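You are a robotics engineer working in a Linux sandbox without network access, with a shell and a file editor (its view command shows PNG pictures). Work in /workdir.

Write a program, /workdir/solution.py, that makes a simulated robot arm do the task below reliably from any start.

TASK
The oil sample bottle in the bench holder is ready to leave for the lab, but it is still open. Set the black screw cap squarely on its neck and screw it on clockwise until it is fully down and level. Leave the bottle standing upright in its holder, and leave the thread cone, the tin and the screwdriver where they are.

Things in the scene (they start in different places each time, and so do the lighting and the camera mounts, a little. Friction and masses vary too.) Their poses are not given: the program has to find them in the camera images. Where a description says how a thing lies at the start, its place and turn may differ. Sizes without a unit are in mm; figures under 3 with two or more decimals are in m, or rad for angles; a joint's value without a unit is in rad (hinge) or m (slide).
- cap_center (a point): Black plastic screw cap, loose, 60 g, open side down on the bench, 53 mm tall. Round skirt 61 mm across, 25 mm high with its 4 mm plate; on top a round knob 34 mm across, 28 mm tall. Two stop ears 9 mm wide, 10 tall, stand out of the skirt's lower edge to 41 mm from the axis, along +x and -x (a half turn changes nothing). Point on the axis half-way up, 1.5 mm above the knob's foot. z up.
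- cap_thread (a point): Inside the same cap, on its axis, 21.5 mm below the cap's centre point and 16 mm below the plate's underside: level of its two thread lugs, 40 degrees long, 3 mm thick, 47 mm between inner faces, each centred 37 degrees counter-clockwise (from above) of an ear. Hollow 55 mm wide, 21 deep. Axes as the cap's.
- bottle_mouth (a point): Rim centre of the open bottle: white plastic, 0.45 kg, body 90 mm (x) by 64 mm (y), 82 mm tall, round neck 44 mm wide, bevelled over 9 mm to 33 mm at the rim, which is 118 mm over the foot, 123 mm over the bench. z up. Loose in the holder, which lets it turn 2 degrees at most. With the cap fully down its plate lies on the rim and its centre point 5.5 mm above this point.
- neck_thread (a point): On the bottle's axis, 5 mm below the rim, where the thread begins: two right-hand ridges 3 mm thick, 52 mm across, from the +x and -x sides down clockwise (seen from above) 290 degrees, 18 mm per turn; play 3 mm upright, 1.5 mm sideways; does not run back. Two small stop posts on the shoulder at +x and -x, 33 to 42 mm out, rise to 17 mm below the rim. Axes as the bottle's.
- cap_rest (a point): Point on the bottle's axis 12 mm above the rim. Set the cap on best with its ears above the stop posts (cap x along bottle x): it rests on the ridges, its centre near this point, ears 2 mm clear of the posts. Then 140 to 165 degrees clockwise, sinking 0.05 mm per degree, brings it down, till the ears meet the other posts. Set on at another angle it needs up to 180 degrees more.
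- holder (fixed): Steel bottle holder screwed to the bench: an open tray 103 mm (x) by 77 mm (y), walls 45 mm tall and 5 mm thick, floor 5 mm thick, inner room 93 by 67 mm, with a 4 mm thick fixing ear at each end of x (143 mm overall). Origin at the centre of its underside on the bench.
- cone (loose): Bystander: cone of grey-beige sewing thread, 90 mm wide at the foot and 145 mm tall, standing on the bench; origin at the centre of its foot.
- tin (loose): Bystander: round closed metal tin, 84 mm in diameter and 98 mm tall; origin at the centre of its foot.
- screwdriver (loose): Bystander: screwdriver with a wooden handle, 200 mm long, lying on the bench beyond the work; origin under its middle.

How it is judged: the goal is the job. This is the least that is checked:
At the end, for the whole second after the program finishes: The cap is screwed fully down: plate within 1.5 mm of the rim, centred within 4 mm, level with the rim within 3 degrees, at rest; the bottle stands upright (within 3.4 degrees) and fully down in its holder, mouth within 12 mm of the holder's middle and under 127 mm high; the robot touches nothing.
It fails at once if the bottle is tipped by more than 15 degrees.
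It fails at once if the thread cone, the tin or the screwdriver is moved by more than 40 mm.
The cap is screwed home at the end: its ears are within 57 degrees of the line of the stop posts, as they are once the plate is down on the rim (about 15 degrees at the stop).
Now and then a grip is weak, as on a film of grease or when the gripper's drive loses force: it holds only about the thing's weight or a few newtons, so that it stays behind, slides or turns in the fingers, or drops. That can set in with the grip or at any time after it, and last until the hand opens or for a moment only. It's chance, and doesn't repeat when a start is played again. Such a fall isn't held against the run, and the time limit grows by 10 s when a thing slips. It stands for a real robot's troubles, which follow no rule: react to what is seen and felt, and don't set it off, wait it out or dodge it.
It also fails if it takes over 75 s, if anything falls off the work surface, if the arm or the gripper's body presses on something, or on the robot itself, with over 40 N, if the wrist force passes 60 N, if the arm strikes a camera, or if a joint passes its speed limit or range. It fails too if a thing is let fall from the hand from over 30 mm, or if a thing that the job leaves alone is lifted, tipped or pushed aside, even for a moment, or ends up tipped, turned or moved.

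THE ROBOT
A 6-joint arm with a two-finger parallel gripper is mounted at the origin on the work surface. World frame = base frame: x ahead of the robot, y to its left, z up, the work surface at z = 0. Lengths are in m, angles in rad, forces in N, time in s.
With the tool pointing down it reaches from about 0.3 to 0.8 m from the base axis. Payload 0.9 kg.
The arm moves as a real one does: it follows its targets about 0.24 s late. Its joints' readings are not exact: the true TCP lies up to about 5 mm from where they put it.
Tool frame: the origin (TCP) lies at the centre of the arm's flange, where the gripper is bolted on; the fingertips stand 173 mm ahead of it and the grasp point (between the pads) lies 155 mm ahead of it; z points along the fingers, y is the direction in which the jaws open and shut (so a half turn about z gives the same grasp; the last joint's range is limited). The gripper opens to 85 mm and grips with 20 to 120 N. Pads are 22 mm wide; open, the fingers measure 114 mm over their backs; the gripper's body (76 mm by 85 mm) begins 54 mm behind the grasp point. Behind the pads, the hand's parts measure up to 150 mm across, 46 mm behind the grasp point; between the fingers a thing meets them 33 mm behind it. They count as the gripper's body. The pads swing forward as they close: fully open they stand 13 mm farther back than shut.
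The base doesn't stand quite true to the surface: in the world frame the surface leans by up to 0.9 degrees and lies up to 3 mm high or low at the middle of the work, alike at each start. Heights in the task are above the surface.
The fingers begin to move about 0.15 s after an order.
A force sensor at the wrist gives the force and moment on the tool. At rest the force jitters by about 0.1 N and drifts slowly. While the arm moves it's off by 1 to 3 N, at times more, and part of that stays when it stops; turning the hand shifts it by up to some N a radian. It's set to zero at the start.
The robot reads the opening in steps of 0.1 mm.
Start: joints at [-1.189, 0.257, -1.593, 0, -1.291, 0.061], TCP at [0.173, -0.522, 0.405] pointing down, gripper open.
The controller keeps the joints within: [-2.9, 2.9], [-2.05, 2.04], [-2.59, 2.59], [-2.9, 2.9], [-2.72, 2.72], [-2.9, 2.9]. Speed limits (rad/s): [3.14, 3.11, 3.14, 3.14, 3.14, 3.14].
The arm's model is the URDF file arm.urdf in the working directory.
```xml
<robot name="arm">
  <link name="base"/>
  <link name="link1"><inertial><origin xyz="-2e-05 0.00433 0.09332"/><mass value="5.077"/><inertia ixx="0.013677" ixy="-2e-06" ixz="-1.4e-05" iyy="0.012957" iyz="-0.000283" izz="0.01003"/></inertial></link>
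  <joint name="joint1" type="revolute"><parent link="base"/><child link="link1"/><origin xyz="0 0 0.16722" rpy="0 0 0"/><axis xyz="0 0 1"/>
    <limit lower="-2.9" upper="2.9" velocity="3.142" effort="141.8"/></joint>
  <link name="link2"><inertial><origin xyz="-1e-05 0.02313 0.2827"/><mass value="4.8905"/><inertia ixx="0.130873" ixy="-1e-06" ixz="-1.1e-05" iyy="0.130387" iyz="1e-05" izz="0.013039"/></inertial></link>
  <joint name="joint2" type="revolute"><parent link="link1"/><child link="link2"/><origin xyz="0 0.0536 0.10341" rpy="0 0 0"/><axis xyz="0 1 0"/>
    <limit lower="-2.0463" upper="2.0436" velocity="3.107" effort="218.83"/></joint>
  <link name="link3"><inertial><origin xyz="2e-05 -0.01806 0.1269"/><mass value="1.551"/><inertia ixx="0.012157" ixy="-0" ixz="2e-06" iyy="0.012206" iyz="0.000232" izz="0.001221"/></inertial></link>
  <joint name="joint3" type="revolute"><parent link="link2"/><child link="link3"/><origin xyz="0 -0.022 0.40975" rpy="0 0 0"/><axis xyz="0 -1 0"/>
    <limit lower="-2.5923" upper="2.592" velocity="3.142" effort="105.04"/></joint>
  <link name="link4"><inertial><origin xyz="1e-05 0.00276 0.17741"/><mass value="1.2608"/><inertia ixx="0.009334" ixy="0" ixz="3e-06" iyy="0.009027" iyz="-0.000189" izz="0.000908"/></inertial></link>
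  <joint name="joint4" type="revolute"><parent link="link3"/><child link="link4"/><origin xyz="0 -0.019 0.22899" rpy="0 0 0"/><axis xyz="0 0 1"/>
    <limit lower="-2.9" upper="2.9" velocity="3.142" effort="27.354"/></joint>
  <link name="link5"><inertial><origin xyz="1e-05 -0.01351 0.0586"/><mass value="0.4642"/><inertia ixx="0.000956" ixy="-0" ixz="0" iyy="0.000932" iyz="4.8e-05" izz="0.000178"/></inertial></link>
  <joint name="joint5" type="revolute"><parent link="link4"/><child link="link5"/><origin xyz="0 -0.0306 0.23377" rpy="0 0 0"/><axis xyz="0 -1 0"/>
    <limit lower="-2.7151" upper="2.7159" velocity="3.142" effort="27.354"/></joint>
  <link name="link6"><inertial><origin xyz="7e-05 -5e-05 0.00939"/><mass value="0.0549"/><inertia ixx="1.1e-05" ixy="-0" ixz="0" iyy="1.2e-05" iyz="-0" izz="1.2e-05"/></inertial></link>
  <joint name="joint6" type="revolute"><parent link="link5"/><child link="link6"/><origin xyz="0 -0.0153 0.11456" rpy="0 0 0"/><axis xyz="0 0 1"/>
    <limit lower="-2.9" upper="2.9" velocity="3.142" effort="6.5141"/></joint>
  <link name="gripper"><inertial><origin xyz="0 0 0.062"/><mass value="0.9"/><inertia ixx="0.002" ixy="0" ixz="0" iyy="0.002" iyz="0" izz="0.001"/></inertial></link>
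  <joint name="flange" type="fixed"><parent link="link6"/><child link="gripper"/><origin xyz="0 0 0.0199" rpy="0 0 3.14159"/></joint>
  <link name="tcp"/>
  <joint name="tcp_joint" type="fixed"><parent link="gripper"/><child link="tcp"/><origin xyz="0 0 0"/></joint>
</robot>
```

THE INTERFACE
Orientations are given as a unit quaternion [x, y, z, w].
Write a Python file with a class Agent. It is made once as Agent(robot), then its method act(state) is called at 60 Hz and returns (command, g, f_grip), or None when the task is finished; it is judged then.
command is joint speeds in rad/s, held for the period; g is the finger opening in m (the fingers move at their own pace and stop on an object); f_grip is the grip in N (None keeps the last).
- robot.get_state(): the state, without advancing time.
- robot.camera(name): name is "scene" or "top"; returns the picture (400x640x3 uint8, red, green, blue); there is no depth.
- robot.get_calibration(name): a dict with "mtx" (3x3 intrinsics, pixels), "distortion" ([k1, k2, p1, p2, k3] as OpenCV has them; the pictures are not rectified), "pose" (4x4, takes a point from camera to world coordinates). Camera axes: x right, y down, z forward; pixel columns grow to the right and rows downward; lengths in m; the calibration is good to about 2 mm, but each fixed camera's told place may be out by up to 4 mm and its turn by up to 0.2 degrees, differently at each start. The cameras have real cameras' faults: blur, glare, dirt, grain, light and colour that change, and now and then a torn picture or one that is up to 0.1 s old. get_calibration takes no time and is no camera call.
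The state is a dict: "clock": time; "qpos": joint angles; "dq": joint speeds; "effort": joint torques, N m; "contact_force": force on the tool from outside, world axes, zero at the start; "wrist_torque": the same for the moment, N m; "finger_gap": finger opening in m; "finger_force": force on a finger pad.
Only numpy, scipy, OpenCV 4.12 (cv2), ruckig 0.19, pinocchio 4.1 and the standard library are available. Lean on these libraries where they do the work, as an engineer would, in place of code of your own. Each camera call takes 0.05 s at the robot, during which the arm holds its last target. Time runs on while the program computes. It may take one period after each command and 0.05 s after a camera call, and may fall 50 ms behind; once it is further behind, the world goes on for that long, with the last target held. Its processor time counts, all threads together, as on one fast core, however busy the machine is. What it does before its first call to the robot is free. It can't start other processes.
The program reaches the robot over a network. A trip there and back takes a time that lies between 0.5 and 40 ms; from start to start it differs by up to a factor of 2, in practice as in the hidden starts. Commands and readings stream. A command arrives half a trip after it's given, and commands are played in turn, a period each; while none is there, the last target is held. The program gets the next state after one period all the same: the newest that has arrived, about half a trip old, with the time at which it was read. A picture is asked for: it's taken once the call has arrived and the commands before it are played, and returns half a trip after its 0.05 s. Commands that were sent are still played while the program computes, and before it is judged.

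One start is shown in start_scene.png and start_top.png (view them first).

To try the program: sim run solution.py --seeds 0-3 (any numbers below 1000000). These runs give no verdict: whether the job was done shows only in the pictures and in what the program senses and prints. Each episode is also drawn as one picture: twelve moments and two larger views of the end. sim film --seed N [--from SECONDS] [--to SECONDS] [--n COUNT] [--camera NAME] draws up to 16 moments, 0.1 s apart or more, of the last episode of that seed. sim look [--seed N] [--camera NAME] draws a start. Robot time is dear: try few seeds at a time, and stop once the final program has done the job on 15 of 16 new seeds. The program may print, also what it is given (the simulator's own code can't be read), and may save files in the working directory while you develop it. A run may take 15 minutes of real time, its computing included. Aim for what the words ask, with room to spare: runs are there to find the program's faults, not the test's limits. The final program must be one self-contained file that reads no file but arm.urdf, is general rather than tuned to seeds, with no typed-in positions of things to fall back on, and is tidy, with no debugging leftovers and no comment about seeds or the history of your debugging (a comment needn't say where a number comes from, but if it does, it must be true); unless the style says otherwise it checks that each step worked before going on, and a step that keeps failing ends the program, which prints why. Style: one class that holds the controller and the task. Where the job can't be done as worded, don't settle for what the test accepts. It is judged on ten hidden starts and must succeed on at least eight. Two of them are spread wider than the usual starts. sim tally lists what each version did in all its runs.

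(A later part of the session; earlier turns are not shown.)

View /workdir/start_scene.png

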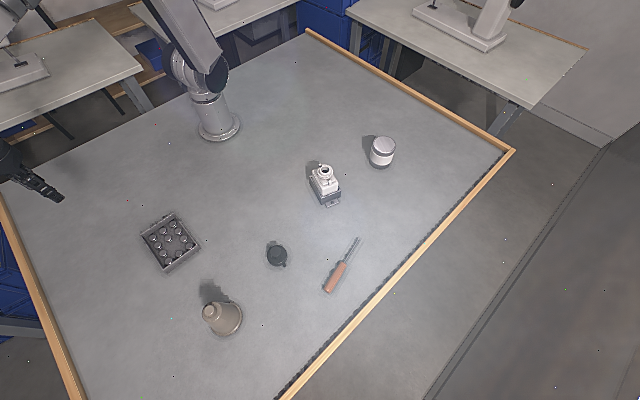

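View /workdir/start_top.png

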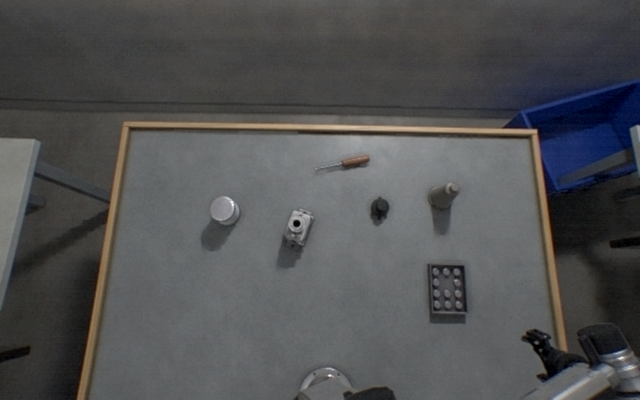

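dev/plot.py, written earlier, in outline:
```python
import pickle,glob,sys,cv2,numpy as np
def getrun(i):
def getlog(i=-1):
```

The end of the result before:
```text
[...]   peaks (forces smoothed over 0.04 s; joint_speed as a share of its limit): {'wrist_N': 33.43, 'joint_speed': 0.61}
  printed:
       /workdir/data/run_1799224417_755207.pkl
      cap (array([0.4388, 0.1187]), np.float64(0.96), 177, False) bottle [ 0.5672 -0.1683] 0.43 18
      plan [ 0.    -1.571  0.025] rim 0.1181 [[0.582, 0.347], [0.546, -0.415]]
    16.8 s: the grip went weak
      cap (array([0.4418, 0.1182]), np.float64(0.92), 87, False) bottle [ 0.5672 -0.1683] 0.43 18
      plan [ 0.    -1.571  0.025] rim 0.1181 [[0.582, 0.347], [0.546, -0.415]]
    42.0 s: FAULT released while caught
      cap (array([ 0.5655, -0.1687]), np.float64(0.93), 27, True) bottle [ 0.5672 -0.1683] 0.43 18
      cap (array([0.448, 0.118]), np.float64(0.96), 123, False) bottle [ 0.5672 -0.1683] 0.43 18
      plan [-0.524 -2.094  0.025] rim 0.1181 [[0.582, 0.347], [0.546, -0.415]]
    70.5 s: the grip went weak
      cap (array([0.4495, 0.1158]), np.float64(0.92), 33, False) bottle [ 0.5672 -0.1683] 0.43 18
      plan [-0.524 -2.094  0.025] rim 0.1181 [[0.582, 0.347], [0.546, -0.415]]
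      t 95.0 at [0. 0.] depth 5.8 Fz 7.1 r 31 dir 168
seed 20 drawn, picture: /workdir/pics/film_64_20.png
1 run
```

```bash
cd /workdir/dev; cat > a5.py <<'E'
from plot import *
import glob
np.set_printoptions(precision=1,suppress=True,linewidth=220)
fs=sorted(glob.glob('/workdir/data/run_*.pkl'))
for k in range(-len(fs),0):
    D=getlog(k); ff,g,t=D['finger_force'],D['g'],D['clock']
    closed=(g==0)&(np.roll(g,20)==0)&(D['finger_gap']>.025)
    w=closed&(ff<15)&(ff!=2)
    for i in np.flatnonzero(w&~np.roll(w,1)):
        j=i
        while j<len(t)-1 and w[j]: j+=1
        a=i
        while g[a]==0: a-=1
        print(fs[k][-10:],'t %.1f, %.1f s after grip, lasts %.2f'%(t[i],t[i]-t[a],t[j]-t[i]),D['tag'][i],'z %.0f'%(D['tip'][i,2]*1e3),'ff',ff[i-4:i+26:3],'gap',D['finger_gap'][[i-4,i+3,j-1,min(j+20,len(t)-1)]]*1e3)
E
python3 a5.py; python3 plot.py -1 14 45
```

View /workdir/pics/t.png

```text
948027.pkl t 9.8, 0.3 s after grip, lasts 0.05 take/close z 31 ff [ 0.   0.  11.9 30.5 30.5 30.5 30.5 30.5  0.1  0. ] gap [48.4 32.9 33.4 41.2]
948027.pkl t 12.1, 0.3 s after grip, lasts 0.05 take/close z 31 ff [ 0.   0.  12.3 30.8 30.8 30.8 30.8 30.8  0.1  0. ] gap [48.4 32.9 33.4 37.8]
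948027.pkl t 30.3, 0.4 s after grip, lasts 0.05 take/close z 144 ff [ 0.   0.   8.5 29.3 29.3 29.3 29.3 29.3  3.5  0. ] gap [48.4 32.1 33.4 40.4]
948027.pkl t 32.5, 0.4 s after grip, lasts 0.03 take/close z 144 ff [ 0.   4.8 18.7 25.2 25.3 25.3 15.9 15.9  2.6  0.8] gap [48.4 32.4 35.9 36.9]
948027.pkl t 40.8, 0.4 s after grip, lasts 0.05 take/close z 145 ff [ 0.   4.6  9.9 26.  25.9 25.9 25.9 25.9  8.   0. ] gap [48.4 31.1 33.4 39.2]
948027.pkl t 43.1, 0.4 s after grip, lasts 0.05 take/close z 144 ff [ 0.   0.   7.1 29.5 29.5 29.5 29.5 29.5  2.6  0. ] gap [48.4 32.3 33.4 37.8]
948027.pkl t 46.5, 0.5 s after grip, lasts 0.03 screw/turn z 126 ff [32.6 27.1  6.3  3.4  2.6  2.   0.   0.   0.   0. ] gap [33.1 34.1 33.8 46. ]
119198.pkl t 17.7, 2.7 s after grip, lasts 0.08 set_on/move z 188 ff [31.1 24.2  5.1 34.8 33.4 33.4 33.4 33.4 33.4 33.4] gap [33.1 33.8 33.8 32.9]
_75040.pkl t 17.1, 0.0 s after grip, lasts 0.02 let_go/put_back z 93 ff [2. 2. 0. 0. 0. 0. 0. 0. 0. 0.] gap [34.5 34.5 34.5  6.2]
_75040.pkl t 31.2, 0.4 s after grip, lasts 0.55 set_on/move z 20 ff [37.7 16.2  7.1  5.9  4.5  0.6  0.5  1.   1.4  2.4] gap [33.3 34.3 26.8 20.9]
755207.pkl t 16.8, 1.7 s after grip, lasts 0.10 set_on/move z 185 ff [31.4 31.4  5.1  4.2 33.4 33.4 33.4 33.4 33.4 33.4] gap [33.  33.8 33.8 32.9]
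755207.pkl t 70.5, 1.5 s after grip, lasts 0.10 set_on/move z 179 ff [30.7 15.1  5.9  4.6 33.4 33.4 33.4 33.4 33.4 33.4] gap [33.1 33.8 33.8 32.9]
```

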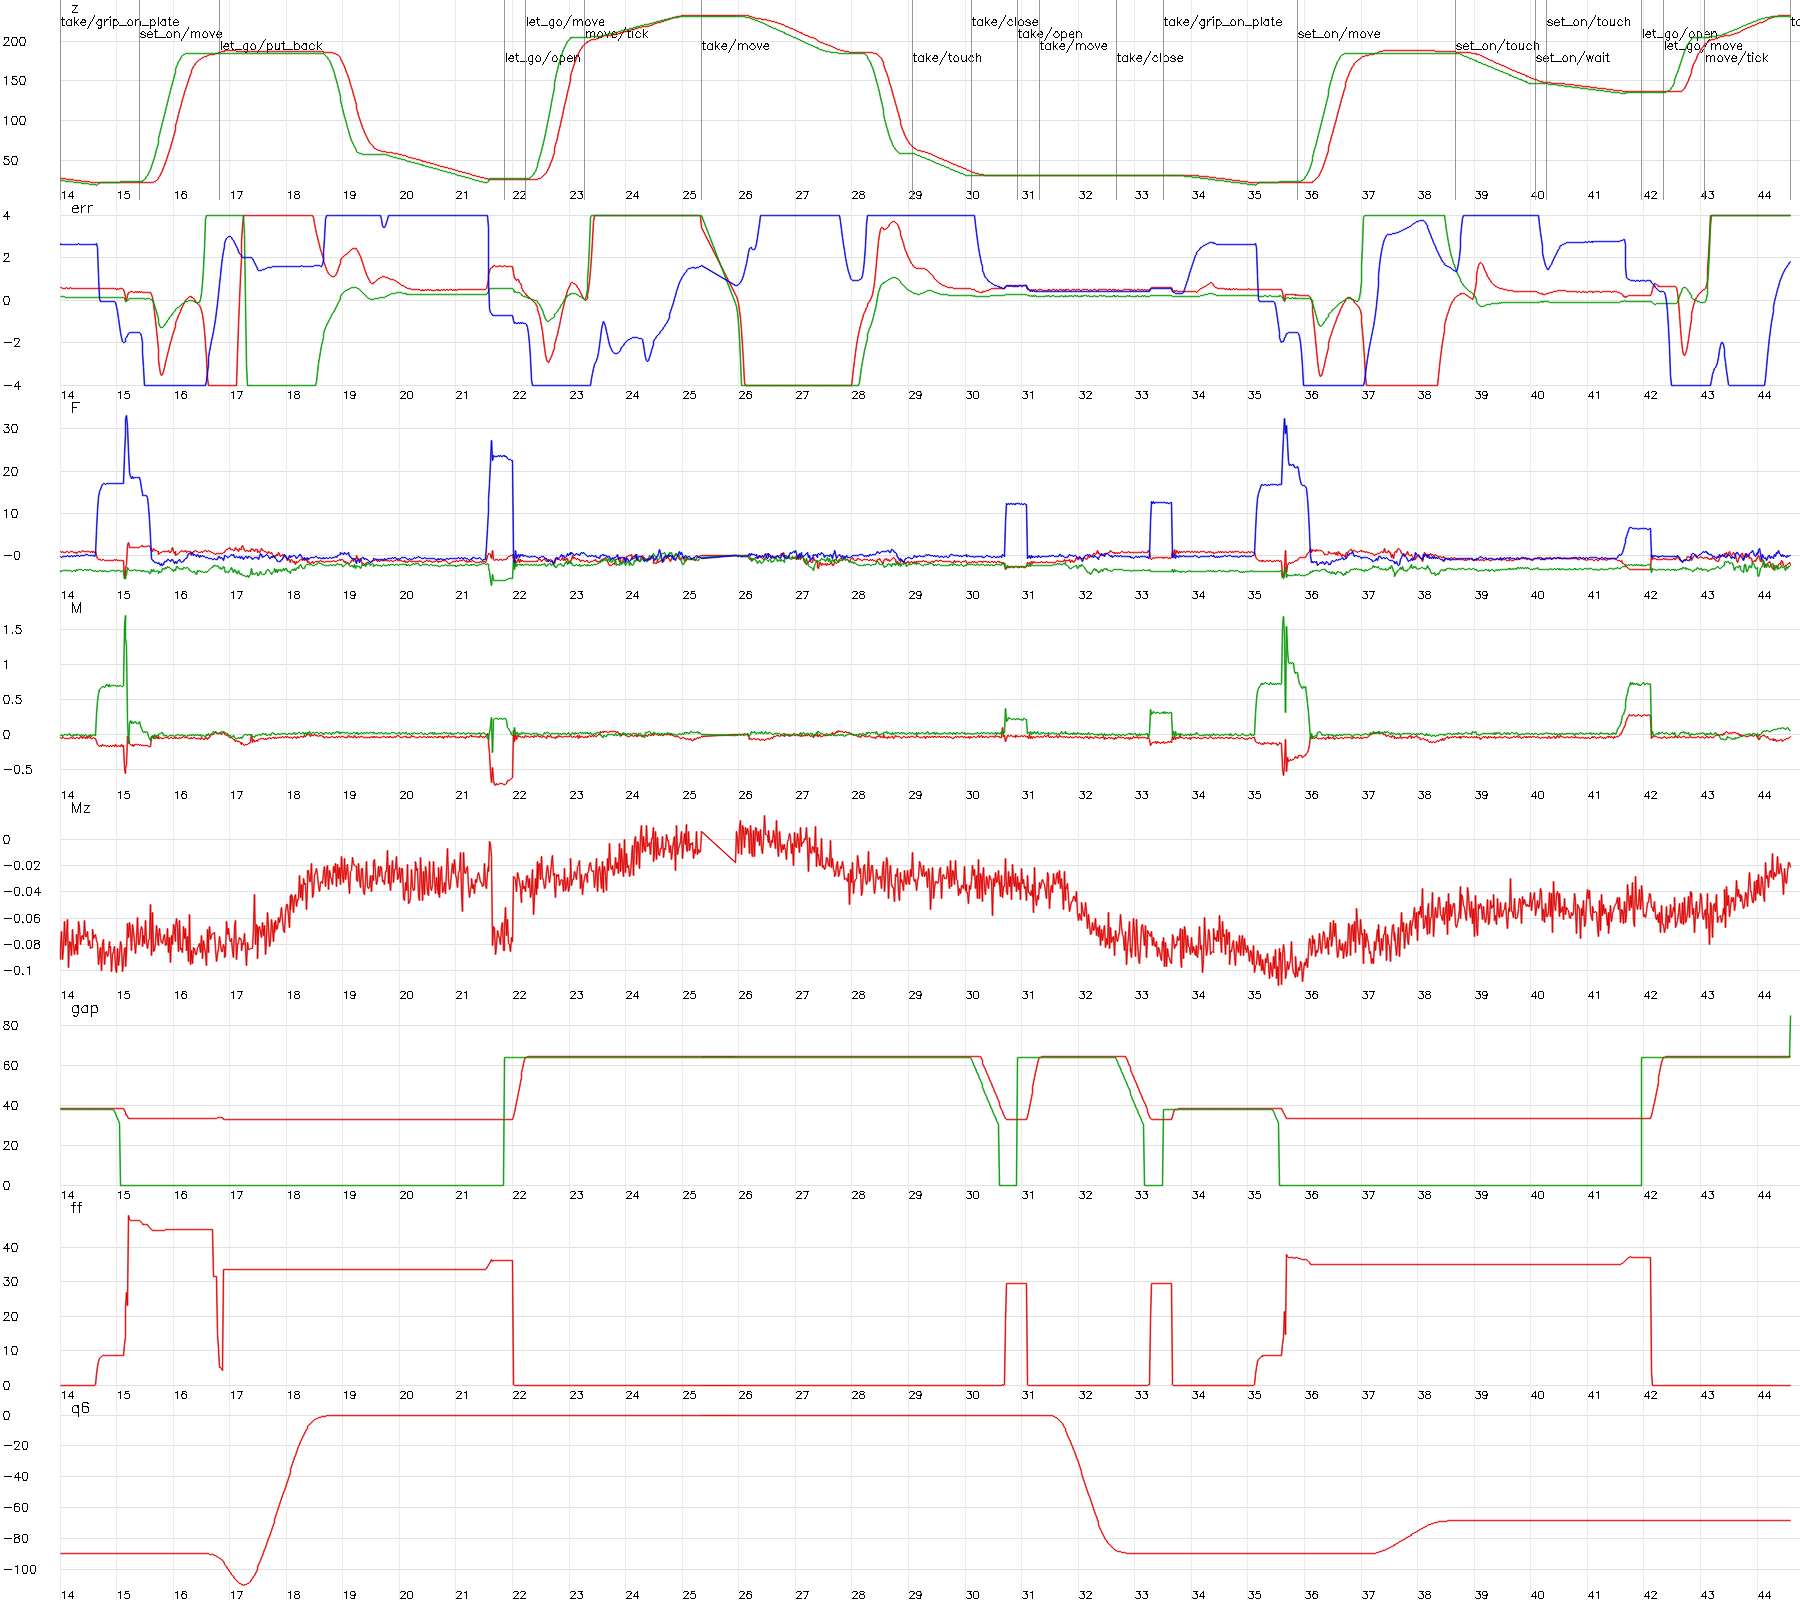

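```bash
cd /workdir/dev; cat > a6.py <<'E'
from plot import *
import glob
fs=sorted(glob.glob('/workdir/data/run_*.pkl')); out={}
for k in range(-len(fs),0):
    D=getlog(k); F,tag=D['contact_force'][:,2],D['tag']; Fs=np.convolve(F,np.ones(3)/3)[:len(F)]
    st=np.flatnonzero(tag[1:]!=tag[:-1])+1
    for a,b in zip(st,st[1:]):
        if tag[a] in('take/touch','take_from_neck/touch') or (tag[a]=='set_on/touch' and D['tip'][a,2]>.17): out.setdefault(tag[a],[]).append(Fs[a:b].max()-F[a-7:a+1].mean())
        if tag[a]=='feel_rim/touch': out.setdefault(tag[a],[]).append(Fs[a:b-40].max()-F[a-7:a+1].mean())
        if tag[a]=='screw/turn' and b-a>200: out.setdefault('Mz',[]).append(D['wrist_torque'][a:b-60,2].max()-D['wrist_torque'][a-60:a-50,2].mean())
for k,v in out.items(): print(k,len(v),np.sort(v)[-5:].round(2))
E
python3 a6.py; cat ../solution.py
```

```text
feel_rim/touch 10 [0.27 0.39 0.4  0.42 0.62]
take/touch 21 [1.26 1.37 1.39 1.47 1.66]
set_on/touch 11 [0.38 0.39 0.42 0.52 0.54]
take_from_neck/touch 3 [0.15 0.29 0.32]
Mz 6 [0.06 0.08 0.08 0.08 0.14]
"""Screws the black cap onto the sample bottle.

The cameras find things to within a few millimetres; the rest is done by feel.
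The hand touches the rim for its height, centres the cap between the fingers,
works it onto the neck guided by the wrist moment, and turns it to the stop.
Hand positions are those of the shut fingertips, with the tool pointing down.
"""
from collections import deque

import cv2
import numpy as np
import pinocchio as pin
from ruckig import InputParameter, OutputParameter, Result, Ruckig, Synchronization

DT = 1 / 60
TIME_LIMIT = 75.0
ATTEMPTS = 5
SET_ON_TOUCHES = 7

# Arm and hand
TIP_AHEAD = 0.173
OVERREACH = 0.0035  # measured: on average the hand is this much farther out than its joints say
ROLL_LIMIT = 2.8
MAX_JOINT_SPEED = 2.6
HAND_HALF_SIZE = np.array([0.020, 0.072])
TRAVEL_HEIGHT = 0.185
FULL_GAP, WIDE_GAP, LOOSE_GAP, FEELER_GAP = 0.085, 0.064, 0.038, 0.022
CLOSING_SPEED = 0.07
GRIP = 30.0
TOUCH_FORCE, PRESS_FORCE, SIDE_FORCE, BUMP_FORCE = 3.0, 7.0, 1.5, 20.0

# Cap and bottle. A depth is that of the cap's lower edge below the rim.
RIM_HEIGHT = 0.123
SKIRT_HEIGHT, CAP_HEIGHT, KNOB_WIDTH = 0.025, 0.053, 0.034
EDGE_AHEAD = TIP_AHEAD + SKIRT_HEIGHT
SEATED_DEPTHS, HOME_DEPTH = (0.012, 0.0165), 0.021
RIDGE_RADIUS, THREAD_PLAY, BEVEL_OFFSET = 0.026, 0.0018, 0.009
NECK_UNCERTAINTY = 0.004
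PITCH = 0.018 / (2 * np.pi)
SET_ON_LEAD = np.radians(15)
TURN_TO_STOP = np.radians(165)
STOP_TORQUE = 0.35
PRESS_GAIN, YIELD_GAIN = 0.0003, 0.001  # m/s per N

# Vision. Each thing has a picture layer and the outlines it may show in it. An outline is a list
# of level circles: (radius, height, part as seen from the camera, sign of the step outwards).
CAMERAS = ("top", "scene")
SEARCH_X, SEARCH_Y = (0.26, 0.82), (-0.52, 0.52)
DARK_CAP = [(0.0305, 0.001, "near", 1), (0.0305, SKIRT_HEIGHT, "far", 1)]
GLINTING_CAP = [(0.0305, 0.001, "near", 1), (0.0305, SKIRT_HEIGHT, "all", -1), (0.017, CAP_HEIGHT, "all", -1)]
OUTLINES = {
    "cap": ("grey", [DARK_CAP, GLINTING_CAP]),
    "mouth": ("grey", [[(0.0125, RIM_HEIGHT, "all", 1)]]),
    "tin": ("colour", [[(0.042, 0.0, "near", 1), (0.042, 0.098, "all", 1)]]),
    "cone": ("blueness", [[(0.045, 0.0, "near", 1), (0.034, 0.06, "flanks", 1), (0.024, 0.123, "far", 1)]]),
}
# Level rectangles of holder and bottle: (half length, half width, height).
BOTTLE_BOXES = [(0.0515, 0.0385, 0.0), (0.0515, 0.0385, 0.045), (0.045, 0.032, 0.085)]
# Radii at the height of the finger links when the hand takes the cap.
BYSTANDER_RADII = {"tin": 0.042, "cone": 0.036}


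class Agent:
    """Controller and task. The steps are generators that yield once per control period;
    a step that fails raises RuntimeError with the reason."""

    def __init__(self, robot):
        self.model = pin.buildModelFromUrdf("arm.urdf")
        self.data = self.model.createData()
        self.tcp = self.model.getFrameId("tcp")
        self.robot = robot
        self.otg = Ruckig(4, DT)
        self.otg_in, self.otg_out = InputParameter(4), OutputParameter(4)
        self.q_target = None
        self.opening = WIDE_GAP
        self.wrenches = deque(maxlen=8)
        self.unloaded = np.zeros(6)
        self.carrying = False
        self.task = self._job()

    # ------------------------------------------------------------------ control

    def act(self, state):
        self.state = state
        self.tip, self.hand_yaw = self._tip_pose(state["qpos"])
        self.wrenches.append(np.r_[state["contact_force"], state["wrist_torque"]])
        if self.q_target is None:
            self.q_target = np.array(state["qpos"], float)
            self.target = np.r_[self.tip, self.q_target[5]]
            self.park = self.target.copy()
            self.otg_in.current_position = self.target.tolist()
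            self._aim()
        try:
            next(self.task)
        except StopIteration:
            return None
        except RuntimeError as reason:
            print(f"Stopped: {reason}")
            return None
        self.arrived = self.otg.update(self.otg_in, self.otg_out) == Result.Finished
        self.otg_out.pass_to_input(self.otg_in)
        self.target = np.array(self.otg_out.new_position)
        speeds = (self._joints_for(self.target) - self.q_target) / DT
        speeds /= max(1.0, np.abs(speeds).max() / MAX_JOINT_SPEED)
        self.q_target += speeds * DT
        return speeds, self.opening, GRIP

    def _tip_pose(self, q):
        """Fingertip position and the heading of the tool's x axis."""
        pin.framesForwardKinematics(self.model, self.data, q)
        tool = self.data.oMf[self.tcp]
        axes = tool.rotation
        return tool.translation + TIP_AHEAD * axes[:, 2], np.arctan2(axes[1, 0], axes[0, 0])

    def _joints_for(self, target):
        """Joint angles for a target (x, y, z, last joint) with the tool pointing down."""
        q = np.r_[self.q_target[:5], target[3]]
        for _ in range(30):
            tip, _ = self._tip_pose(q)
            axis = self.data.oMf[self.tcp].rotation[:, 2].copy()
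            error = np.r_[target[:3] - tip, -axis[1], axis[0]]
            if np.abs(error).max() < 1e-7:
                return q
            jac = pin.computeFrameJacobian(self.model, self.data, q, self.tcp, pin.LOCAL_WORLD_ALIGNED)
            jac[:3] -= pin.skew(TIP_AHEAD * axis) @ jac[3:]
            q[:5] += np.linalg.solve(jac[:5, :5], error).clip(-0.3, 0.3)
        return self.q_target.copy()

    def _roll_for(self, xy, yaw):
        """Angle of the last joint, give or take whole turns, that gives the hand this heading at xy."""
        q = self._joints_for(np.r_[xy, TRAVEL_HEIGHT, 0.0])
        return self._tip_pose(q)[1] - yaw

    @staticmethod
    def _hand_xy(xy):
        """Where to send the hand for it to be over a place seen by the cameras."""
        return xy * (1 - OVERREACH / np.linalg.norm(xy))

    def _wrench(self, samples=3):
        return np.mean(list(self.wrenches)[-samples:], axis=0)

    def _aim(self, xy=None, z=None, roll=None, speed=0.45, turn_speed=2.0, together=True):
        """Set the goal of the motion; what isn't given stays as it is."""
        goal = self.target.copy()
        for part, value in ((slice(0, 2), xy), (2, z), (3, roll)):
            if value is not None:
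                goal[part] = value
        self.otg_in.target_position = goal.tolist()
        self.otg_in.max_velocity = [speed, speed, speed, turn_speed]
        self.otg_in.max_acceleration = [1.2, 1.2, 1.2, 8.0]
        self.otg_in.max_jerk = [10.0, 10.0, 10.0, 60.0]
        self.otg_in.synchronization = Synchronization.Phase if together else Synchronization.No
        self.arrived = False

    def _halt(self, **goal):
        """Snatch the target back to where the arm is, for the arm lags well behind it."""
        self._aim(**goal, together=False)
        self.otg_in.max_acceleration = [8.0, 8.0, 8.0, 40.0]
        self.otg_in.max_jerk = [400.0, 400.0, 400.0, 2000.0]

    def _tick(self):
        """Let one period pass, watching the grip while the cap hangs in it."""
        yield
        if self.carrying:
            if not self._knob_between_fingers():
                raise RuntimeError("the cap left the fingers")
            if self.state["finger_force"] < GRIP / 4:
                raise RuntimeError("the grip went weak")

    def _wait(self, seconds):
        for _ in range(round(seconds / DT)):
            yield from self._tick()

    def _move(self, within=0.002, bump=BUMP_FORCE, **goal):
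        """Move, and wait until the arm has all but caught up. Stops at a bump."""
        rest = self._wrench()[:3]
        self._aim(**goal)
        overdue = 0.0
        while overdue < 0.6:
            yield from self._tick()
            force = self._wrench()[:3]
            if min(np.linalg.norm(force - rest), np.linalg.norm(force - self.unloaded[:3])) > bump:
                self._halt(xy=self.tip[:2], z=self.tip[2], roll=self.state["qpos"][5])
                raise RuntimeError("the hand bumped into something")
            if self.arrived:
                overdue += DT
                if (np.linalg.norm(self.tip - self.target[:3]) < within
                        and abs(self.state["qpos"][5] - self.target[3]) < 20 * within):
                    return

    def _touch(self, floor, speed=0.009, press=0.0):
        """Lower the hand until it rests on something. Returns the load, or None at the floor."""
        rest = self.unloaded = self._wrench(8)
        self._aim(z=floor, speed=speed)
        while not self.arrived:
            yield from self._tick()
            if self._wrench()[2] - rest[2] > TOUCH_FORCE:
                self._halt(z=self.tip[2] - press)
                yield from self._wait(0.3)
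                load = self._wrench(6) - rest
                if load[2] > TOUCH_FORCE / 2:
                    return load
                self._aim(z=floor, speed=speed)
        return None

    def _knob_between_fingers(self):
        return abs(self.state["finger_gap"] - KNOB_WIDTH) < 0.005

    def _open(self, gap):
        self.carrying = False
        self.opening = gap
        for _ in range(round(1.0 / DT)):
            yield
            if abs(self.state["finger_gap"] - gap) < 0.001:
                return

    def _close(self):
        """Close gently on the knob. Returns whether the grip is sound."""
        while self.opening > KNOB_WIDTH - 0.003:
            self.opening -= CLOSING_SPEED * DT
            yield
        self.opening = 0.0
        yield from self._wait(0.2)
        gaps = deque(maxlen=8)
        while len(gaps) < gaps.maxlen or max(gaps) - min(gaps) > 0.0005:
            yield
            gaps.append(self.state["finger_gap"])
        if not self._knob_between_fingers():
            raise RuntimeError(f"the fingers closed to {gaps[-1] * 1e3:.0f} mm, not on the knob")
        return self.state["finger_force"] > GRIP / 2

    # ------------------------------------------------------------------- vision

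    def _look(self, frames=5):
        """Take steady, undistorted pictures at twice the size, on a logarithmic scale."""
        self.views = []
        for name in CAMERAS:
            calibration = self.robot.get_calibration(name)
            shots = [self.robot.camera(name) for _ in range(frames)]
            total = np.sum(shots, axis=0, dtype=np.float32)
            picture = (total - np.max(shots, axis=0) - np.min(shots, axis=0)) / (frames - 2)
            mtx = np.array([[2, 0, 0.5], [0, 2, 0.5], [0, 0, 1]]) @ calibration["mtx"]
            maps = cv2.initUndistortRectifyMap(
                calibration["mtx"], calibration["distortion"], None, mtx,
                (2 * picture.shape[1], 2 * picture.shape[0]), cv2.CV_32FC1)
            colour = cv2.remap(np.log(picture + 25), *maps, cv2.INTER_CUBIC)
            colour = cv2.GaussianBlur(colour, (0, 0), 0.8)
            self.views.append({
                "colour": colour,
                "grey": cv2.transform(colour, np.ones((1, 3)) / 3),
                "blueness": cv2.GaussianBlur(4 * (colour[..., 2] - colour[..., 0]), (0, 0), 1.5),
                "eye": calibration["pose"][:3, 3],
                "projection": mtx @ np.linalg.inv(calibration["pose"])[:3],
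            })

    @staticmethod
    def _sample(view, layer, centres, offsets):
        """Picture values at every centre (rows) plus every offset (columns), in world points."""
        matrix, shift = view["projection"][:, :3], view["projection"][:, 3]
        rows, columns = np.float32(centres @ matrix.T + shift), np.float32(offsets @ matrix.T)
        u, v, w = (rows[:, i, None] + columns[:, i] for i in range(3))
        return cv2.remap(view[layer], u / w, v / w, cv2.INTER_LINEAR, borderMode=cv2.BORDER_REPLICATE)

    @staticmethod
    def _spokes(count):
        angles = np.linspace(0, 2 * np.pi, count, endpoint=False)
        return np.c_[np.cos(angles), np.sin(angles), np.zeros(count)]

    @staticmethod
    def _grid(xs, ys):
        x, y = np.meshgrid(xs, ys, indexing="ij")
        return np.c_[x.ravel(), y.ravel(), np.zeros(x.size)]

    def _edges(self, view, layer, centres, points, normals, reach, softness):
        """Evidence, from -1 to 1, for an edge at each point: in colour any step along the
        normal counts, in the other layers the value must rise outwards."""
        def step(direction):
            return (self._sample(view, layer, centres, points + reach * direction)
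                    - self._sample(view, layer, centres, points - reach * direction))

        if layer != "colour":
            return np.tanh(step(normals) / softness)
        across, along = (np.sqrt(cv2.transform(step(direction) ** 2, np.ones((1, 3)) / 3))
                         for direction in (normals, np.cross([0, 0, 1], normals)))
        return (across - along) / (across + along + softness / 3)

    def _outline_score(self, view, thing, centres, reach, softness, count=48):
        layer, outlines = OUTLINES[thing]
        normals = self._spokes(count)
        sight = (view["eye"] - centres) * [1, 1, 0]
        facing = sight @ normals.T / (np.linalg.norm(sight, axis=1, keepdims=True) + 1e-9)
        seen = {"near": facing > 0, "far": facing <= 0, "flanks": np.abs(facing + 0.3) < 0.4,
                "all": np.ones_like(facing, bool)}
        scores = []
        for circles in outlines:
            total = weight = 0
            for radius, height, part, sign in circles:
                points = radius * normals + [0, 0, height]
                edges = self._edges(view, layer, centres, points, normals, reach, softness)
                total += sign * (seen[part] * edges).sum(1)
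                weight += seen[part].sum(1)
            scores.append(total / weight)
        return np.max(scores, axis=0)

    def _fit(self, thing, guess):
        """Fit an outline near a guess of its foot, in each view by itself, since the cameras'
        errors differ. Returns the spot per view, their weighted mean and the mean score."""
        spots, scores = [], []
        for view in self.views:
            spot = guess
            for span, reach, softness in ((0.012, 0.004, 0.25), (0.002, 0.0025, 0.5)):
                shifts = np.linspace(-span, span, 13)
                centres = spot + self._grid(shifts, shifts)
                spot = centres[self._outline_score(view, thing, centres, reach, softness).argmax()]
            spots.append(spot)
            scores.append(self._outline_score(view, thing, spot[None], 0.004, 0.15)[0])
        weights = np.clip(np.array(scores) / max(*scores, 0.01) - 0.6, 0.001, 0.2)
        return {"spots": spots, "xy": np.average(spots, 0, weights)[:2], "score": np.mean(scores)}

    def _candidates(self, thing, taken=(), count=4):
        """Fits at the likeliest places on the bench, away from the places already taken."""
        xs, ys = np.arange(*SEARCH_X, 0.006), np.arange(*SEARCH_Y, 0.006)
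< truncated lines 328-370 >
... 2 * np.pi / len(spokes))

    @staticmethod
    def _best(fits):
        return max(fits, key=lambda fit: fit["score"])

    def _survey(self):
        """Find the bottle, the cap and the things to keep clear of."""
        for _ in range(ATTEMPTS):
            self._look()
            self.bottle = self._best(map(self._fit_bottle_yaw, self._candidates("mouth")))
            cap = self._find_cap()
            if self.bottle["score"] > 0.15 and cap and not cap["on_neck"]:
                break
        else:
            raise RuntimeError("can't make out the open bottle and the cap")
        self.neck_xy = self._hand_xy(self.bottle["xy"])
        turn = pin.rpy.rpyToMatrix(0, 0, self.bottle["yaw"])[:2, :2]
        self.obstacles = [(self.bottle["xy"] + turn @ corner[:2], 0.012)
                          for corner in self._grid(np.linspace(-0.04, 0.04, 5), np.linspace(-0.027, 0.027, 3))]
        taken = [cap["xy"], self.bottle["xy"]]
        for thing, radius in BYSTANDER_RADII.items():
            taken.append(self._best(self._candidates(thing, taken))["xy"])
            self.obstacles.append((taken[-1], radius))
        return cap

    def _find_cap(self):
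        """The cap on the bench or on the neck, whichever fits better; None if neither does."""
        on_neck = self._fit("cap", np.r_[self.bottle["xy"], RIM_HEIGHT - HOME_DEPTH + 0.004])
        cap = self._best([on_neck, *self._candidates("cap", [self.bottle["xy"]])])
        return dict(self._fit_cap_yaw(cap), on_neck=cap is on_neck) if cap["score"] > 0.68 else None

    # --------------------------------------------------------------------- task

    def _job(self):
        cap = self._survey()
        yield from self._feel_rim()
        for _ in range(ATTEMPTS):
            screwed = False
            try:
                if cap["on_neck"]:
                    yield from self._take_from_neck(cap)
                else:
                    yield from self._take(cap)
                    yield from self._set_on()
                    yield from self._screw()
                    screwed = True
            except RuntimeError as reason:
                self._note(reason)
            yield from self._let_go()
            if screwed and self.state["clock"] > TIME_LIMIT - 8:
                print("The cap was felt to reach its stop; there is no time left to look at it.")
                return
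            yield from self._move(xy=self.park[:2], z=self.park[2], within=0.01)
            self._look()
            cap = self._find_cap()
            if cap is None:
                raise RuntimeError("the cap is neither on the neck nor standing on the bench")
            if screwed and cap["on_neck"]:
                off_posts = np.degrees(self._half_turn(cap["yaw"] - self.bottle["yaw"]))
                print(f"The cap is screwed down, its ears {off_posts:.0f} degrees from the posts.")
                return
        raise RuntimeError(f"the cap is not on after {ATTEMPTS} attempts")

    def _note(self, text):
        print(f"{self.state['clock']:.1f} s: {text}")

    @staticmethod
    def _half_turn(angle, middle=0.0):
        """The angle, changed by half turns to lie nearest to the middle."""
        return (angle - middle + np.pi / 2) % np.pi - np.pi / 2 + middle

    def _depth(self):
        """Depth of the cap's edge below the rim, with the fingertips on its plate."""
        return self.rim_z + SKIRT_HEIGHT - self.tip[2]

    def _height_at(self, depth):
        return self.rim_z + SKIRT_HEIGHT - depth

    def _feel_rim(self):
        self.opening = FEELER_GAP
        yield from self._move(xy=self.neck_xy, z=TRAVEL_HEIGHT, within=0.01)
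        yield from self._move(z=RIM_HEIGHT + 0.012)
        if (yield from self._touch(RIM_HEIGHT - 0.016)) is None:
            raise RuntimeError("felt no rim where the bottle was seen")
        self.rim_z = self.tip[2]
        yield from self._move(z=TRAVEL_HEIGHT, within=0.02)

    def _clearance(self, xy, yaw):
        """Room between the open hand at xy and the nearest obstacle."""
        axes = np.array([[np.cos(yaw), np.sin(yaw)], [-np.sin(yaw), np.cos(yaw)]])
        places, radii = (np.array(column) for column in zip(*self.obstacles))
        outside = np.maximum(np.abs((places - xy) @ axes.T) - HAND_HALF_SIZE, 0)
        return (np.linalg.norm(outside, axis=1) - radii).min()

    def _set_on_roll(self, ear_angle):
        """The last joint's angle for setting the cap on, with the ears at ear_angle in the hand."""
        roll = self._roll_for(self.neck_xy, self.bottle["yaw"] + SET_ON_LEAD - ear_angle)
        return self._half_turn(roll, np.pi / 2 - ROLL_LIMIT)

    def _plan_grasps(self, cap):
        """Two crossed grasps, as angles of the last joint, and the room the hand has while it
        turns between them. Room counts most, then a square crossing, then enough travel
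        to screw the cap down in one go, then little turning."""
        zero = self._roll_for(cap["xy"], 0.0)
        rolls = np.radians(np.arange(-150, 151, 10))
        rooms = np.minimum([self._clearance(cap["xy"], zero - roll) for roll in rolls], 0.025)
        plans = []
        for j, last in enumerate(rolls):
            set_on = self._set_on_roll(cap["yaw"] - (zero - last))
            lacking = max(set_on + SET_ON_LEAD + TURN_TO_STOP + 0.6 - ROLL_LIMIT, 0)
            for i, first in enumerate(rolls):
                skew = abs(abs(first - last) - np.pi / 2)
                if skew < 0.6:
                    room = rooms[min(i, j):max(i, j) + 1].min()
                    turning = abs(first - self.target[3]) + abs(set_on - last)
                    merit = min(rooms[i], rooms[j]) + room / 2 - (20 * skew + 10 * lacking + turning) / 1000
                    plans.append((merit, first, last, room))
        return max(plans)[1:]

    def _take(self, cap):
        """Centre the cap on the bench with two crossed grasps, then grip it for good."""
        first, last, room = self._plan_grasps(cap)
        bench_z = self.rim_z - RIM_HEIGHT
        grasp_z = bench_z + SKIRT_HEIGHT + 0.010
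        self.opening = WIDE_GAP
        yield from self._move(xy=self._hand_xy(cap["xy"]), z=TRAVEL_HEIGHT, roll=first, within=0.004)
        yield from self._move(z=bench_z + CAP_HEIGHT + 0.010, within=0.01)
        if (yield from self._touch(grasp_z, speed=0.03)) is not None:
            raise RuntimeError("the fingers landed on something above the cap's plate")
        yield from self._close()
        yield from self._open(WIDE_GAP)
        if room < 0.012:
            yield from self._move(z=TRAVEL_HEIGHT, within=0.01)
            yield from self._move(roll=last)
            yield from self._move(z=grasp_z)
        else:
            yield from self._move(roll=last)
        yield from self._close()
        yield from self._grip_on_plate()
        self.ear_angle = cap["yaw"] - self.hand_yaw
        self.taken_at = np.r_[self.tip, first]

    def _grip_on_plate(self):
        """Grip the knob with the fingertips resting on the plate, which fixes the cap's height."""
        for _ in range(ATTEMPTS):
            yield from self._open(LOOSE_GAP)
            yield from self._wait(0.15)
            if (yield from self._touch(self.tip[2] - 0.024)) is None:
                raise RuntimeError("felt no plate under the fingertips")
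            self._aim(z=self.tip[2] + 0.002)  # the pads swing forward as they close
            if (yield from self._close()):
                return
            self._note("weak grip, gripping again")
            yield from self._open(LOOSE_GAP)
            yield from self._move(z=self.tip[2] + 0.005)
        raise RuntimeError("the grip stays weak")

    def _set_on(self):
        """Bring the cap over the neck and work it down onto the thread. Each time it catches,
        a grid filter takes in what was felt and the hand moves to the neck's expected place."""
        self.carrying = True
        yield from self._move(z=TRAVEL_HEIGHT, speed=0.3, within=0.01)
        yield from self._move(xy=self.neck_xy, roll=self._set_on_roll(self.ear_angle), speed=0.3)
        if (yield from self._touch(self._height_at(-0.003), speed=0.03)) is not None:
            raise RuntimeError("the cap has slid down in the fingers")
        shifts = np.arange(-0.014, 0.0141, 0.0007)
        places = self._grid(shifts, shifts)[:, :2]
        belief = np.exp(-0.5 * (places ** 2).sum(1) / NECK_UNCERTAINTY ** 2)
        shift = np.zeros(2)
        for _ in range(SET_ON_TOUCHES):
            yield from self._wait(0.2)
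            load = yield from self._touch(self._height_at(HOME_DEPTH), press=0.0012)
            if load is None or not -0.001 < self._depth() < SEATED_DEPTHS[1]:
                raise RuntimeError("the cap has moved in the fingers or missed the neck")
            if self._depth() > SEATED_DEPTHS[0]:
                self.neck_xy = self.neck_xy + shift
                self.carrying = False
                return
            belief *= self._catch_likelihood(places - shift, load)
            shift = np.average(places, 0, belief)
            yield from self._move(z=self.tip[2] + 0.005, within=0.003)
            yield from self._move(xy=self.neck_xy + shift, bump=6.0)
        raise RuntimeError("the cap won't drop onto the thread")

    def _catch_likelihood(self, offsets, load):
        """How well each offset of the neck from the hand explains where the skirt has caught.
        It lands on the highest part of a ridge that it overlaps or, if far off, on the bevel."""
        felt = (np.array([-load[4], load[3]]) - EDGE_AHEAD * load[:2]) / load[2]
        downhill = self.bottle["yaw"] - np.radians(np.arange(0, 180, 4))
        angles = np.c_[downhill, downhill + np.pi].ravel()
        ridges = offsets[:, None] + RIDGE_RADIUS * np.c_[np.cos(angles), np.sin(angles)]
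        overlap = np.linalg.norm(ridges, axis=2) > RIDGE_RADIUS + THREAD_PLAY
        on_bevel = np.linalg.norm(offsets, axis=1, keepdims=True) > BEVEL_OFFSET
        contact = np.where(on_bevel, offsets, ridges[np.arange(len(offsets)), overlap.argmax(1)])
        miss = np.arctan2(contact[:, 1], contact[:, 0]) - np.arctan2(felt[1], felt[0])
        spread = 0.2 + 0.7 / load[2]
        return 0.02 + overlap.any(1) * np.exp((np.cos(miss) - 1) / spread ** 2)

    def _screw(self):
        """Turn the cap until it is down and its ears meet the posts, with a new grip if need be."""
        for _ in range(ATTEMPTS):
            start = self.target[3]
            stopped = yield from self._turn()
            if stopped and self._depth() > HOME_DEPTH - 0.001:
                return
            if stopped and self._depth() < HOME_DEPTH - 0.003:
                back = self.target[3] - max(start - 0.3, -ROLL_LIMIT)
                yield from self._move(z=self.tip[2] + PITCH * back + 0.002, roll=self.target[3] - back,
                                      turn_speed=1.0, bump=2 * BUMP_FORCE)
                self.carrying = True
                raise RuntimeError("the thread binds")
            self._note("the cap isn't felt to be home, gripping again")
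            yield from self._open(LOOSE_GAP + 0.008)
            yield from self._move(z=self.tip[2] + 0.005, roll=min(self.target[3], -np.pi / 2))
            yield from self._grip_on_plate()
        raise RuntimeError("the cap won't screw down to its stop")

    def _turn(self):
        """Turn clockwise, pressing lightly down the thread and giving way sideways.
        Returns whether the cap came to a stop."""
        start, xy, z = self.target[3], self.target[:2], self.tip[2] - 0.001
        to_plate = max(HOME_DEPTH - self._depth(), 0.0) / PITCH
        end = min(start + to_plate + np.radians(90), ROLL_LIMIT)
        overdue, previous = 0.0, start
        while overdue < 0.4 and self.state["finger_force"] > GRIP / 4:
            roll, load = self.target[3], self._wrench() - self.unloaded
            if load[5] > STOP_TORQUE:
                self._halt(roll=self.state["qpos"][5])
                yield from self._wait(0.3)
                return True
            sink = PITCH * (roll - previous) + PRESS_GAIN * (PRESS_FORCE - load[2]) * DT
            z, previous = max(z - sink, self._height_at(HOME_DEPTH + 0.004)), roll
            sideways = np.array([-load[4], load[3]]) / EDGE_AHEAD
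            xy = xy + YIELD_GAIN * (sideways - sideways.clip(-SIDE_FORCE, SIDE_FORCE)) * DT
            turn_speed = 0.9 if roll - start < to_plate else 0.35
            self._aim(xy=xy, z=z, roll=end, speed=0.02, turn_speed=turn_speed, together=False)
            overdue += DT * (roll > end - 0.01)
            yield
        self._aim()
        return False

    def _take_from_neck(self, cap):
        """Grip a cap that was left on the neck, to start afresh from the bench.
        It may sit askew; closing the fingers along its lean squares it."""
        lean = cap["xy"] - self.bottle["xy"]
        xy = self.neck_xy + 1.5 * lean  # the knob leans out farther than the skirt
        roll = self._roll_for(xy, np.arctan2(lean[1], lean[0]) + np.pi / 2)
        roll = self._half_turn(roll, np.clip(self.target[3], np.pi / 2 - ROLL_LIMIT, ROLL_LIMIT - np.pi / 2))
        self.opening = FULL_GAP
        yield from self._move(xy=xy, z=TRAVEL_HEIGHT, roll=roll, within=0.004)
        yield from self._move(z=self.rim_z + 0.045, within=0.01)
        if (yield from self._touch(self.rim_z + 0.018, speed=0.03)) is not None:
            raise RuntimeError("the fingers landed on the cap")
        yield from self._close()
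        self.carrying = True

    def _put_back(self):
        """Carry the cap back to where it was taken and lower it until it rests there."""
        if np.linalg.norm(self.tip[:2] - self.neck_xy) < 0.03 and self._depth() > -0.010:
            yield from self._move(z=self.tip[2] + 0.022, speed=0.06)
            if self.unloaded[2] - self._wrench(8)[2] > 3.0:
                self._note("the bottle hangs on the cap")
                yield from self._touch(self._height_at(HOME_DEPTH + 0.004), speed=0.02)
                return
            yield from self._move(z=TRAVEL_HEIGHT + 0.01, speed=0.3, within=0.01)
        # The hand only comes down fast as far as it clears a cap that has dropped out of it.
        clear = self.taken_at[2] + CAP_HEIGHT - SKIRT_HEIGHT + 0.008
        for z in (max(self.target[2], clear), clear):
            if not self._knob_between_fingers():
                return
            yield from self._move(xy=self.taken_at[:2], z=z, roll=self.taken_at[3], speed=0.3, within=0.004)
        yield from self._touch(self.taken_at[2] - 0.008, speed=0.02)

    def _let_go(self):
        """Release the cap once something bears it, and lift the hand clear."""
        hanging, self.carrying = self.carrying and self._knob_between_fingers(), False
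        if hanging:
            yield from self._put_back()
        yield from self._open(WIDE_GAP)
        yield from self._move(z=TRAVEL_HEIGHT + 0.02, within=0.01)
```

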